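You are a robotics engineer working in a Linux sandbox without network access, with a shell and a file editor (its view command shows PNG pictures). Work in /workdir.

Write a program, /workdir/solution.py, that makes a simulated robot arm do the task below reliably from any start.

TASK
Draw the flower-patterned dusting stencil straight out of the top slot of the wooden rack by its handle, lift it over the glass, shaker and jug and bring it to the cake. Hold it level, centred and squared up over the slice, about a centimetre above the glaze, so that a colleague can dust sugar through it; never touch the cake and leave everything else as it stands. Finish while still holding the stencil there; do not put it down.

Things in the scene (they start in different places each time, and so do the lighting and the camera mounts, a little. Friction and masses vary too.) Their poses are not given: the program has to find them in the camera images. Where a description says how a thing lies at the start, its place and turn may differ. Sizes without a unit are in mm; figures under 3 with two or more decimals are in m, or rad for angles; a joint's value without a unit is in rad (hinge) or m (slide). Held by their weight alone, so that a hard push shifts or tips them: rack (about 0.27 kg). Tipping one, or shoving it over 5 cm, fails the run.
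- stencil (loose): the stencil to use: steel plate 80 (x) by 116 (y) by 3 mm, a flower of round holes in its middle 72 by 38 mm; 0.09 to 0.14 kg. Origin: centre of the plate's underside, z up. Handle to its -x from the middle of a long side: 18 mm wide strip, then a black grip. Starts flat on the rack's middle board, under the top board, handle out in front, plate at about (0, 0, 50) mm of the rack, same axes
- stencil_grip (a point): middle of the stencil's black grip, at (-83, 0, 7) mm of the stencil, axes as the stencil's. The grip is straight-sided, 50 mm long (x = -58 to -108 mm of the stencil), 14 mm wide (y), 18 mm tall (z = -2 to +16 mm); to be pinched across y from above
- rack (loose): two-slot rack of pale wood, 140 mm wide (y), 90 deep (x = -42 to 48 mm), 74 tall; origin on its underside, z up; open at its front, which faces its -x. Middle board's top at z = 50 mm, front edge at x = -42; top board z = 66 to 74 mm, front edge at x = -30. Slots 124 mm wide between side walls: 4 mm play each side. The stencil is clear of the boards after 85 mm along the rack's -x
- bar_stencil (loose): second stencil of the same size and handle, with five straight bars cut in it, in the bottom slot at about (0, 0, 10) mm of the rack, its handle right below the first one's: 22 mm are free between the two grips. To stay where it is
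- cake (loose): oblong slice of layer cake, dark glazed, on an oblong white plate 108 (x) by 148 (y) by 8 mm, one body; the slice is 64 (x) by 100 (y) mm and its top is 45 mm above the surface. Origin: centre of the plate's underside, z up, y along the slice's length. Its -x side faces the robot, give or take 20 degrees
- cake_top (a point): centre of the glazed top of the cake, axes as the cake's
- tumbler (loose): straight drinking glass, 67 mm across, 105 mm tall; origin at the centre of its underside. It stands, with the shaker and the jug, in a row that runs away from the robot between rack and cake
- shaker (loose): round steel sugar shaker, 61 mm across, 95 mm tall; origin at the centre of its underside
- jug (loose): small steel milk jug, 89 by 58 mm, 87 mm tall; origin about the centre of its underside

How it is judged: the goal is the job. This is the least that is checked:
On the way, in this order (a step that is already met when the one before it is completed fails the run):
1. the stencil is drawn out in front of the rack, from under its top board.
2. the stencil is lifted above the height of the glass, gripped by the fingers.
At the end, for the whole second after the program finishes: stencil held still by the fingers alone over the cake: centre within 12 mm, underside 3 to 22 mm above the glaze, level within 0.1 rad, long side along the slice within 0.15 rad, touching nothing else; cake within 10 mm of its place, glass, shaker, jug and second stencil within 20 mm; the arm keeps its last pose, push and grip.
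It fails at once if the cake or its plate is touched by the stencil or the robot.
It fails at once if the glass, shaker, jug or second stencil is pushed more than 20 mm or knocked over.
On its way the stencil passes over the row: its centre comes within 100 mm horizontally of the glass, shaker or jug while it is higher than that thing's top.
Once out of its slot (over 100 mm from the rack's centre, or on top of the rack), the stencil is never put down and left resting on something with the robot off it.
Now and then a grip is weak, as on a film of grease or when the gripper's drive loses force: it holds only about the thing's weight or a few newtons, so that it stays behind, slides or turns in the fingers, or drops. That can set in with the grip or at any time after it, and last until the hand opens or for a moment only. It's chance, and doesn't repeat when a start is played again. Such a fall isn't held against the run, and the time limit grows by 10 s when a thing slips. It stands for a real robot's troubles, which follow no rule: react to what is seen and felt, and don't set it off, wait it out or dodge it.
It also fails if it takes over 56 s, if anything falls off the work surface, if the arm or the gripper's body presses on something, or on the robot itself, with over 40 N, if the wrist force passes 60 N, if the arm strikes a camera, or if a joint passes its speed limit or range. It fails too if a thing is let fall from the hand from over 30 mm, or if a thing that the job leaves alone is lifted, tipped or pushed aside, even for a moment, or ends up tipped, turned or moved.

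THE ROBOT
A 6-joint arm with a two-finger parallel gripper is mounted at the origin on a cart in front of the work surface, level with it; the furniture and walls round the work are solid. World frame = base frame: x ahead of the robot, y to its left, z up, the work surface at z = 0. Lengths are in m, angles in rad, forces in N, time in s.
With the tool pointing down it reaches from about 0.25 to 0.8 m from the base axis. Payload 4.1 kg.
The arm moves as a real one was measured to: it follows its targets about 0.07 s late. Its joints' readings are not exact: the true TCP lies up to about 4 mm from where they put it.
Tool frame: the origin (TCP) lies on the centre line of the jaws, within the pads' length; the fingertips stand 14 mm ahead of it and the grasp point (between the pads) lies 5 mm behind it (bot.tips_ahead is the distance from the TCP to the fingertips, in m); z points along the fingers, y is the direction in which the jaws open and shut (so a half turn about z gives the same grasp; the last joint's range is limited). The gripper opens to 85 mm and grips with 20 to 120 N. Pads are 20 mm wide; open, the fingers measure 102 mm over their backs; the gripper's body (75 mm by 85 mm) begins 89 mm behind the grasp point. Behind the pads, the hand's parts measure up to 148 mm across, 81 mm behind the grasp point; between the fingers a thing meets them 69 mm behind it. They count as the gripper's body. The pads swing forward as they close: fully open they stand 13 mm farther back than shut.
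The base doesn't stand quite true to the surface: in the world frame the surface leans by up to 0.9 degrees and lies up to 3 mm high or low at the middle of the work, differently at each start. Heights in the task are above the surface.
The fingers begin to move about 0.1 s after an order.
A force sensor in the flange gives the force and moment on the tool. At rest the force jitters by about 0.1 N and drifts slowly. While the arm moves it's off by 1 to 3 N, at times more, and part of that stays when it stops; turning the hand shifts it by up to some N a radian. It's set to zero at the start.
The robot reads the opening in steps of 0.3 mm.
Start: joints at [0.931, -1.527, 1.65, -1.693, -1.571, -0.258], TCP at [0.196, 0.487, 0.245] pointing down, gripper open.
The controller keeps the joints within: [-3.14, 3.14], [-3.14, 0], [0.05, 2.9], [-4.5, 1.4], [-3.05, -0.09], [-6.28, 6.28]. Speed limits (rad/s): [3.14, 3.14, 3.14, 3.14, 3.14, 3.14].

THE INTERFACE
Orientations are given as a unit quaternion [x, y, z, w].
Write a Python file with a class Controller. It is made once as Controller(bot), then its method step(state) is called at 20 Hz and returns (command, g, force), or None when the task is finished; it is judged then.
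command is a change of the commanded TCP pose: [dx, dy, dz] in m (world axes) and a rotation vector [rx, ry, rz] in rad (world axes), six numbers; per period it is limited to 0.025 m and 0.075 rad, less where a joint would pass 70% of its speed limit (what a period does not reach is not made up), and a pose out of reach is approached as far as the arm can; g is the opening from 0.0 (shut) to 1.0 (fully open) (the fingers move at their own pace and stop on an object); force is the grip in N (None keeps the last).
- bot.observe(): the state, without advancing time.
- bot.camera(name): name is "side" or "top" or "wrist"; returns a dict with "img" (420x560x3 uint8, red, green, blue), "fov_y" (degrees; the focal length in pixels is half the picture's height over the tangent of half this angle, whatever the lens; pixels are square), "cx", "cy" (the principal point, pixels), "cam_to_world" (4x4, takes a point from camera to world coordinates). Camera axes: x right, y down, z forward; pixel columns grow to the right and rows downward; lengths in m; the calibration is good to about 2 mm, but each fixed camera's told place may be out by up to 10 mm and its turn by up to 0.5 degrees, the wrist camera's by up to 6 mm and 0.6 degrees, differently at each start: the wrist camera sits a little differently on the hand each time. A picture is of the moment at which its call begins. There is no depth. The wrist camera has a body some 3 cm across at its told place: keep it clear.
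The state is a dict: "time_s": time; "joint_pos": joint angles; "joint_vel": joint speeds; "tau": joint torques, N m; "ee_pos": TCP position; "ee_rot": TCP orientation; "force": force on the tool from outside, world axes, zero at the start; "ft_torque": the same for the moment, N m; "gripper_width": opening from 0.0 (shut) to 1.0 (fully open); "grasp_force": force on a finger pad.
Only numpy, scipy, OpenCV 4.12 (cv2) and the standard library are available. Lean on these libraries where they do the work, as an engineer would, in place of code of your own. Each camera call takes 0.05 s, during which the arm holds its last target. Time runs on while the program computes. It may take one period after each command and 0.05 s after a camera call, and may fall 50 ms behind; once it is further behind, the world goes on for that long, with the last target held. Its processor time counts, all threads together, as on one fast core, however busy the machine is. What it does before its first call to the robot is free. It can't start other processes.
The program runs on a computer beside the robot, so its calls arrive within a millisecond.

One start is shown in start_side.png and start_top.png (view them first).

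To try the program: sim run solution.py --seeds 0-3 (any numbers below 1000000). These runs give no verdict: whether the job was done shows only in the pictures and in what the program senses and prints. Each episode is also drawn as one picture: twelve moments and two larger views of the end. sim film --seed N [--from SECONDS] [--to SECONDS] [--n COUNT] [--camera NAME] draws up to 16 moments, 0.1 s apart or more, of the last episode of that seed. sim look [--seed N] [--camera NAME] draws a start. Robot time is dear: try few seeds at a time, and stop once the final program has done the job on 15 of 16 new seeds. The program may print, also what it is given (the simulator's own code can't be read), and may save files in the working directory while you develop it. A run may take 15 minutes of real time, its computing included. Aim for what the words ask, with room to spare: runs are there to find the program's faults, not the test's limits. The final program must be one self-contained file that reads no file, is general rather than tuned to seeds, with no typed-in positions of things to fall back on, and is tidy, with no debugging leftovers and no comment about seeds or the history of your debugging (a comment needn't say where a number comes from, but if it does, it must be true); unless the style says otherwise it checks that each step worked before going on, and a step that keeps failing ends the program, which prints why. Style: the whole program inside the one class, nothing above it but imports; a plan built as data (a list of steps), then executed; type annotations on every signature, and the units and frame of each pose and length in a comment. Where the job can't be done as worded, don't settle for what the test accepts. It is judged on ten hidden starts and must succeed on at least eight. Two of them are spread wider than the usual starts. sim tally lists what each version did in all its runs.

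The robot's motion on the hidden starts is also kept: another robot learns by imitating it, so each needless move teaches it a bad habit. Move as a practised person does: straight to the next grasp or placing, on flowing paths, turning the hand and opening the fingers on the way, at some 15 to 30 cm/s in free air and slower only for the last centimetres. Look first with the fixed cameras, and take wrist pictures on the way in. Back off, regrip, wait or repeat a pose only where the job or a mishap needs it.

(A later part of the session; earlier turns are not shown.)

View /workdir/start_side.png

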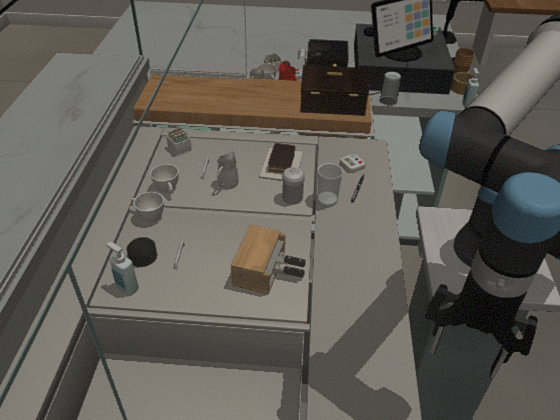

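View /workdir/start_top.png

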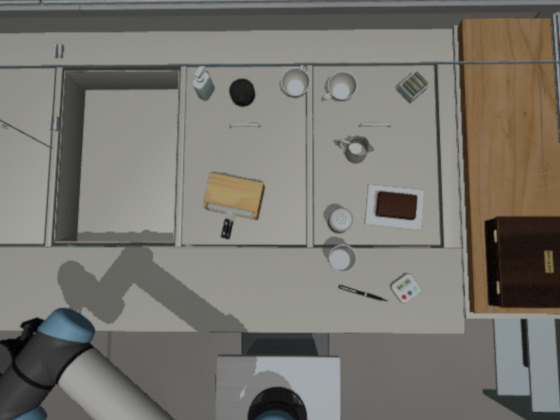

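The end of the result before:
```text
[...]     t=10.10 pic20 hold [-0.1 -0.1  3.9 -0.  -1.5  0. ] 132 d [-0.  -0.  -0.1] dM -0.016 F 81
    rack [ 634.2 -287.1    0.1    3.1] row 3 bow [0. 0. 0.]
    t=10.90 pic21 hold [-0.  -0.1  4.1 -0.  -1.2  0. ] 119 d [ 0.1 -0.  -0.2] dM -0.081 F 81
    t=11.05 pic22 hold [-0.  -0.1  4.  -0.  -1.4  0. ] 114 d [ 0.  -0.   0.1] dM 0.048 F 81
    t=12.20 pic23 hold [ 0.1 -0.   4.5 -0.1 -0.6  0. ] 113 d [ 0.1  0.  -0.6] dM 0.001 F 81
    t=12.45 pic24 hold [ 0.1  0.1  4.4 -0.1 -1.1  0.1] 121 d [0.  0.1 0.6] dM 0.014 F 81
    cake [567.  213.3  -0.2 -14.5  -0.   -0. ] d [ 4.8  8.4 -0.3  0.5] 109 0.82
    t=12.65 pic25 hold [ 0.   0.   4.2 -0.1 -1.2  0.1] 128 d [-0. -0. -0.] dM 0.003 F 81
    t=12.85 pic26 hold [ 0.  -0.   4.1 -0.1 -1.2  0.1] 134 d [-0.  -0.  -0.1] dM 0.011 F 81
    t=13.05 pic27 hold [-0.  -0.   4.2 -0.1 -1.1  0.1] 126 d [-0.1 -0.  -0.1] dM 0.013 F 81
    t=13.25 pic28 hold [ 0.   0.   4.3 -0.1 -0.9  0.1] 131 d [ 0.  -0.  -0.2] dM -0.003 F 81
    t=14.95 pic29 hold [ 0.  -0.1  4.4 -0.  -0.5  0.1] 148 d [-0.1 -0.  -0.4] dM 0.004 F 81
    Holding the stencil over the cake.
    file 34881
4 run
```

```bash
cd /workdir; cat > lg.py <<'E'
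import pickle,sys,numpy as np
from scipy.spatial.transform import Rotation as R
np.set_printoptions(suppress=True,precision=3,linewidth=200)
d=pickle.load(open(f'd/r{sys.argv[1]}.pk','rb'));a,b=map(float,sys.argv[2:4]);k=int(sys.argv[4]) if len(sys.argv)>4 else 1
for s,c,m,u in d['log'][::k]:
    if a<=s['time_s']<=b: print('%.2f'%s['time_s'],s['ee_pos'],c[3:],s['force'].round(1),'M %.3f %.3f'%(m,u),'w %.1f F %.1f'%(s['gripper_width']*85,s['grasp_force']))
E
python3 lg.py 34881 4.9 8.6; sim film --seed 3 --from 5.2 --to 8.4 --n 12 --camera wrist
```

```text
4.92 [ 0.549 -0.292  0.057] [0.052 0.    0.   ] [ 0.3 -2.2 -1.1] M -0.004 0.000 w 42.1 F 0.0
4.97 [ 0.549 -0.292  0.055] [0.052 0.    0.   ] [ 0.1 -2.3 -0.9] M -0.005 0.000 w 42.1 F 0.0
5.02 [ 0.549 -0.292  0.053] [0.052 0.    0.   ] [ 0.6 -2.4 -0.9] M 0.002 0.000 w 42.1 F 0.0
5.07 [ 0.549 -0.292  0.053] [0.052 0.    0.   ] [ 1.1 -2.7 -0.4] M 0.000 0.000 w 42.1 F 0.0
5.12 [ 0.549 -0.292  0.052] [0.052 0.    0.   ] [ 1.  -2.6 -0.3] M -0.000 0.000 w 42.1 F 0.0
5.17 [ 0.549 -0.292  0.052] [0.052 0.    0.   ] [ 0.8 -2.4 -0.5] M 0.000 0.000 w 42.1 F 0.0
5.22 [ 0.549 -0.292  0.052] [0.052 0.    0.   ] [ 0.6 -2.3 -0.5] M -0.002 0.000 w 36.0 F 0.0
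5.27 [ 0.549 -0.292  0.052] [0.052 0.    0.   ] [ 0.9 -2.4 -0.5] M -0.004 0.000 w 28.7 F 0.0
5.32 [ 0.549 -0.292  0.052] [0.052 0.    0.   ] [ 0.6 -2.4 -0.2] M -0.007 0.000 w 21.1 F 0.0
5.37 [ 0.549 -0.292  0.052] [0.052 0.    0.   ] [ 0.8 -1.7  0.3] M 0.002 0.000 w 13.8 F 1.7
5.42 [ 0.549 -0.292  0.052] [ 0.052 -0.    -0.   ] [-0.  -1.9  3.2] M 0.036 0.000 w 9.4 F 81.8
5.47 [ 0.549 -0.292  0.052] [ 0.052 -0.    -0.   ] [ 0.6 -2.2  1.7] M 0.020 0.000 w 9.4 F 81.8
5.52 [ 0.549 -0.292  0.052] [ 0.053 -0.    -0.   ] [ 0.9 -2.2 -0.7] M 0.006 0.000 w 9.4 F 81.7
5.57 [ 0.549 -0.292  0.053] [ 0.054 -0.    -0.   ] [ 1.  -2.2 -1.5] M -0.009 0.000 w 9.4 F 81.2
5.62 [ 0.549 -0.292  0.055] [ 0.055 -0.    -0.   ] [ 1.  -2.4 -1.6] M 0.005 0.000 w 9.4 F 79.7
5.67 [ 0.549 -0.292  0.056] [ 0.055 -0.    -0.   ] [ 0.7 -2.4 -0.4] M 0.004 0.000 w 12.6 F 24.7
5.72 [ 0.549 -0.292  0.058] [ 0.055 -0.    -0.   ] [ 1.1 -1.8  0. ] M -0.031 0.000 w 12.6 F 24.6
5.77 [ 0.547 -0.292  0.058] [ 0.055 -0.    -0.   ] [ 1.3 -2.2 -0.5] M -0.041 0.000 w 12.6 F 24.6
5.82 [ 0.545 -0.292  0.058] [ 0.055 -0.    -0.   ] [ 2.  -2.4 -1.1] M -0.044 0.000 w 12.6 F 24.6
5.87 [ 0.541 -0.292  0.058] [ 0.055 -0.    -0.   ] [ 1.5 -1.6 -1.1] M -0.026 0.000 w 12.3 F 27.9
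5.92 [ 0.537 -0.293  0.058] [ 0.055 -0.    -0.   ] [-0.  -1.7 -1.3] M -0.009 0.000 w 12.3 F 29.6
5.97 [ 0.531 -0.293  0.058] [ 0.055 -0.    -0.   ] [ 1.4 -1.5 -0.4] M -0.028 0.000 w 8.8 F 85.7
6.02 [ 0.525 -0.293  0.058] [ 0.055 -0.    -0.   ] [ 0.7 -2.5 -1.3] M 0.054 0.054 w 8.8 F 85.5
6.35 [ 0.516 -0.294  0.058] [ 0.055 -0.    -0.   ] [ 3.1 -1.2 -1.5] M 0.054 0.054 w 8.8 F 85.5
6.40 [ 0.512 -0.294  0.058] [ 0.055 -0.    -0.   ] [ 0.9 -1.6 -1.9] M 0.054 0.054 w 8.8 F 85.5
6.45 [ 0.509 -0.294  0.058] [ 0.055 -0.    -0.   ] [-0.9 -2.6 -0.9] M 0.154 0.054 w 8.8 F 85.5
6.50 [ 0.509 -0.294  0.058] [ 0.055 -0.    -0.   ] [-0.8 -2.1 -0.7] M 0.169 0.054 w 8.8 F 85.5
6.55 [ 0.51  -0.294  0.058] [ 0.055 -0.    -0.   ] [-1.  -2.2 -0.6] M 0.060 0.054 w 8.8 F 85.5
6.60 [ 0.514 -0.294  0.058] [ 0.055 -0.    -0.   ] [-0.3 -2.3  1.2] M -0.034 0.054 w 8.8 F 85.6
6.65 [ 0.518 -0.294  0.057] [ 0.055 -0.    -0.   ] [-0.2 -1.5  0.4] M -0.070 0.054 w 8.8 F 85.7
6.70 [ 0.523 -0.293  0.057] [ 0.055 -0.    -0.   ] [-0.6 -1.5  1.4] M -0.112 0.054 w 8.8 F 85.8
6.75 [ 0.528 -0.293  0.057] [ 0.055 -0.    -0.   ] [ 0.2 -1.7  2.9] M -0.137 0.054 w 8.8 F 85.9
6.80 [ 0.533 -0.293  0.056] [ 0.055 -0.    -0.   ] [-0.5 -2.5  2.5] M -0.159 0.054 w 8.8 F 86.0
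6.85 [ 0.538 -0.293  0.056] [ 0.055 -0.    -0.   ] [-0.9 -2.3  3.2] M -0.196 0.054 w 8.8 F 86.1
6.90 [ 0.543 -0.292  0.055] [ 0.055 -0.    -0.   ] [-0.4 -2.3  3.8] M -0.247 0.054 w 8.8 F 86.1
6.95 [ 0.547 -0.292  0.055] [ 0.055 -0.    -0.   ] [-0.7 -2.1  4.5] M -0.300 0.054 w 8.8 F 86.2
7.00 [ 0.549 -0.292  0.055] [ 0.055 -0.    -0.   ] [-0.2 -2.6  5.5] M -0.329 0.054 w 8.8 F 86.2
7.05 [ 0.551 -0.292  0.055] [ 0.055 -0.    -0.   ] [-0.5 -2.6  5.9] M -0.339 0.054 w 8.8 F 86.3
7.10 [ 0.552 -0.292  0.055] [ 0.055 -0.    -0.   ] [-0.9 -2.5  5.8] M -0.334 0.054 w 8.8 F 86.3
7.15 [ 0.552 -0.292  0.055] [ 0.055 -0.    -0.   ] [-1.  -2.7  5.7] M -0.335 0.054 w 8.8 F 86.3
7.20 [ 0.552 -0.292  0.055] [ 0.055 -0.    -0.   ] [-1.3 -2.6  5.9] M -0.330 0.054 w 8.8 F 86.3
7.25 [ 0.552 -0.292  0.055] [ 0.055 -0.    -0.   ] [ 0.3 -2.7 -0.4] M -0.210 0.054 w 14.9 F 0.0
7.30 [ 0.551 -0.292  0.054] [ 0.055 -0.    -0.   ] [ 0.1 -2.6 -0.7] M -0.083 0.054 w 22.2 F 0.0
7.35 [ 0.551 -0.292  0.054] [ 0.055 -0.    -0.   ] [-0.1 -2.6 -0.5] M 0.023 0.054 w 29.8 F 0.0
7.40 [ 0.551 -0.292  0.054] [ 0.055 -0.    -0.   ] [ 0.1 -2.6 -0.5] M 0.004 0.054 w 37.2 F 0.0
7.50 [ 0.551 -0.292  0.054] [ 0.055 -0.    -0.   ] [ 0.2 -2.6 -0.4] M 0.006 0.054 w 41.8 F 0.0
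7.55 [ 0.551 -0.292  0.054] [ 0.054 -0.    -0.   ] [ 0.2 -2.6 -0.5] M 0.002 0.054 w 42.1 F 0.0
7.60 [ 0.551 -0.292  0.054] [ 0.054 -0.    -0.   ] [ 0.1 -2.7 -0. ] M 0.005 0.054 w 42.1 F 0.0
7.65 [ 0.552 -0.292  0.053] [ 0.054 -0.    -0.   ] [ 0.2 -2.7 -0.2] M 0.004 0.054 w 42.1 F 0.0
7.70 [ 0.552 -0.292  0.053] [0.054 0.    0.   ] [ 0.3 -2.6 -0.3] M 0.005 0.054 w 42.1 F 0.0
7.75 [ 0.552 -0.292  0.052] [0.054 0.    0.   ] [ 0.3 -2.4 -0.5] M 0.002 0.054 w 42.1 F 0.0
7.80 [ 0.552 -0.292  0.052] [0.054 0.    0.   ] [ 0.3 -2.7 -0.5] M 0.002 0.054 w 36.0 F 0.0
7.85 [ 0.552 -0.292  0.052] [0.054 0.    0.   ] [ 0.4 -2.4 -0.4] M 0.004 0.054 w 28.7 F 0.0
7.90 [ 0.552 -0.292  0.052] [0.054 0.    0.   ] [ 0.2 -2.3 -0.3] M 0.007 0.054 w 21.1 F 0.0
7.95 [ 0.552 -0.292  0.052] [0.054 0.    0.   ] [ 0.1 -1.9  0.3] M 0.016 0.054 w 13.8 F 1.6
8.00 [ 0.552 -0.292  0.052] [ 0.054 -0.    -0.   ] [-0.5 -1.8  3.2] M 0.037 0.054 w 9.4 F 81.8
8.05 [ 0.552 -0.292  0.052] [ 0.054 -0.    -0.   ] [ 0.2 -2.3  1.8] M 0.015 0.054 w 9.4 F 81.8
8.10 [ 0.552 -0.292  0.052] [ 0.054 -0.    -0.   ] [ 0.7 -2.5 -0.7] M 0.004 0.054 w 9.4 F 81.6
8.15 [ 0.552 -0.292  0.053] [ 0.055 -0.    -0.   ] [ 0.3 -2.4 -2.1] M 0.011 0.054 w 9.4 F 81.4
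8.20 [ 0.552 -0.292  0.055] [ 0.055 -0.    -0.   ] [-0.1 -2.8 -2.1] M 0.040 0.054 w 9.4 F 81.4
8.25 [ 0.552 -0.292  0.056] [ 0.055 -0.    -0.   ] [ 0.4 -2.  -1.5] M 0.055 0.054 w 9.4 F 81.4
8.30 [ 0.551 -0.292  0.058] [ 0.055 -0.    -0.   ] [ 0.7 -2.2 -0.6] M 0.037 0.054 w 9.4 F 81.4
8.35 [ 0.55  -0.292  0.058] [ 0.055 -0.    -0.   ] [ 1.5 -2.4 -1.2] M 0.040 0.054 w 9.4 F 81.4
8.40 [ 0.548 -0.292  0.058] [ 0.055 -0.    -0.   ] [ 1.1 -3.4 -1.1] M 0.051 0.054 w 9.4 F 81.4
8.45 [ 0.544 -0.292  0.058] [ 0.055 -0.    -0.   ] [ 1.3 -2.5 -1.4] M 0.057 0.054 w 9.4 F 81.4
8.50 [ 0.539 -0.292  0.058] [ 0.055 -0.    -0.   ] [ 1.5 -2.4 -1.2] M 0.067 0.054 w 9.4 F 81.4
8.55 [ 0.533 -0.293  0.058] [ 0.055 -0.    -0.   ] [ 1.7 -2.4 -1.7] M 0.071 0.054 w 9.4 F 81.4
8.60 [ 0.527 -0.293  0.058] [ 0.055 -0.    -0.   ] [ 1.2 -2.1 -1.1] M 0.083 0.054 w 9.4 F 81.4
picture: /workdir/pics/part_0_3.png
```

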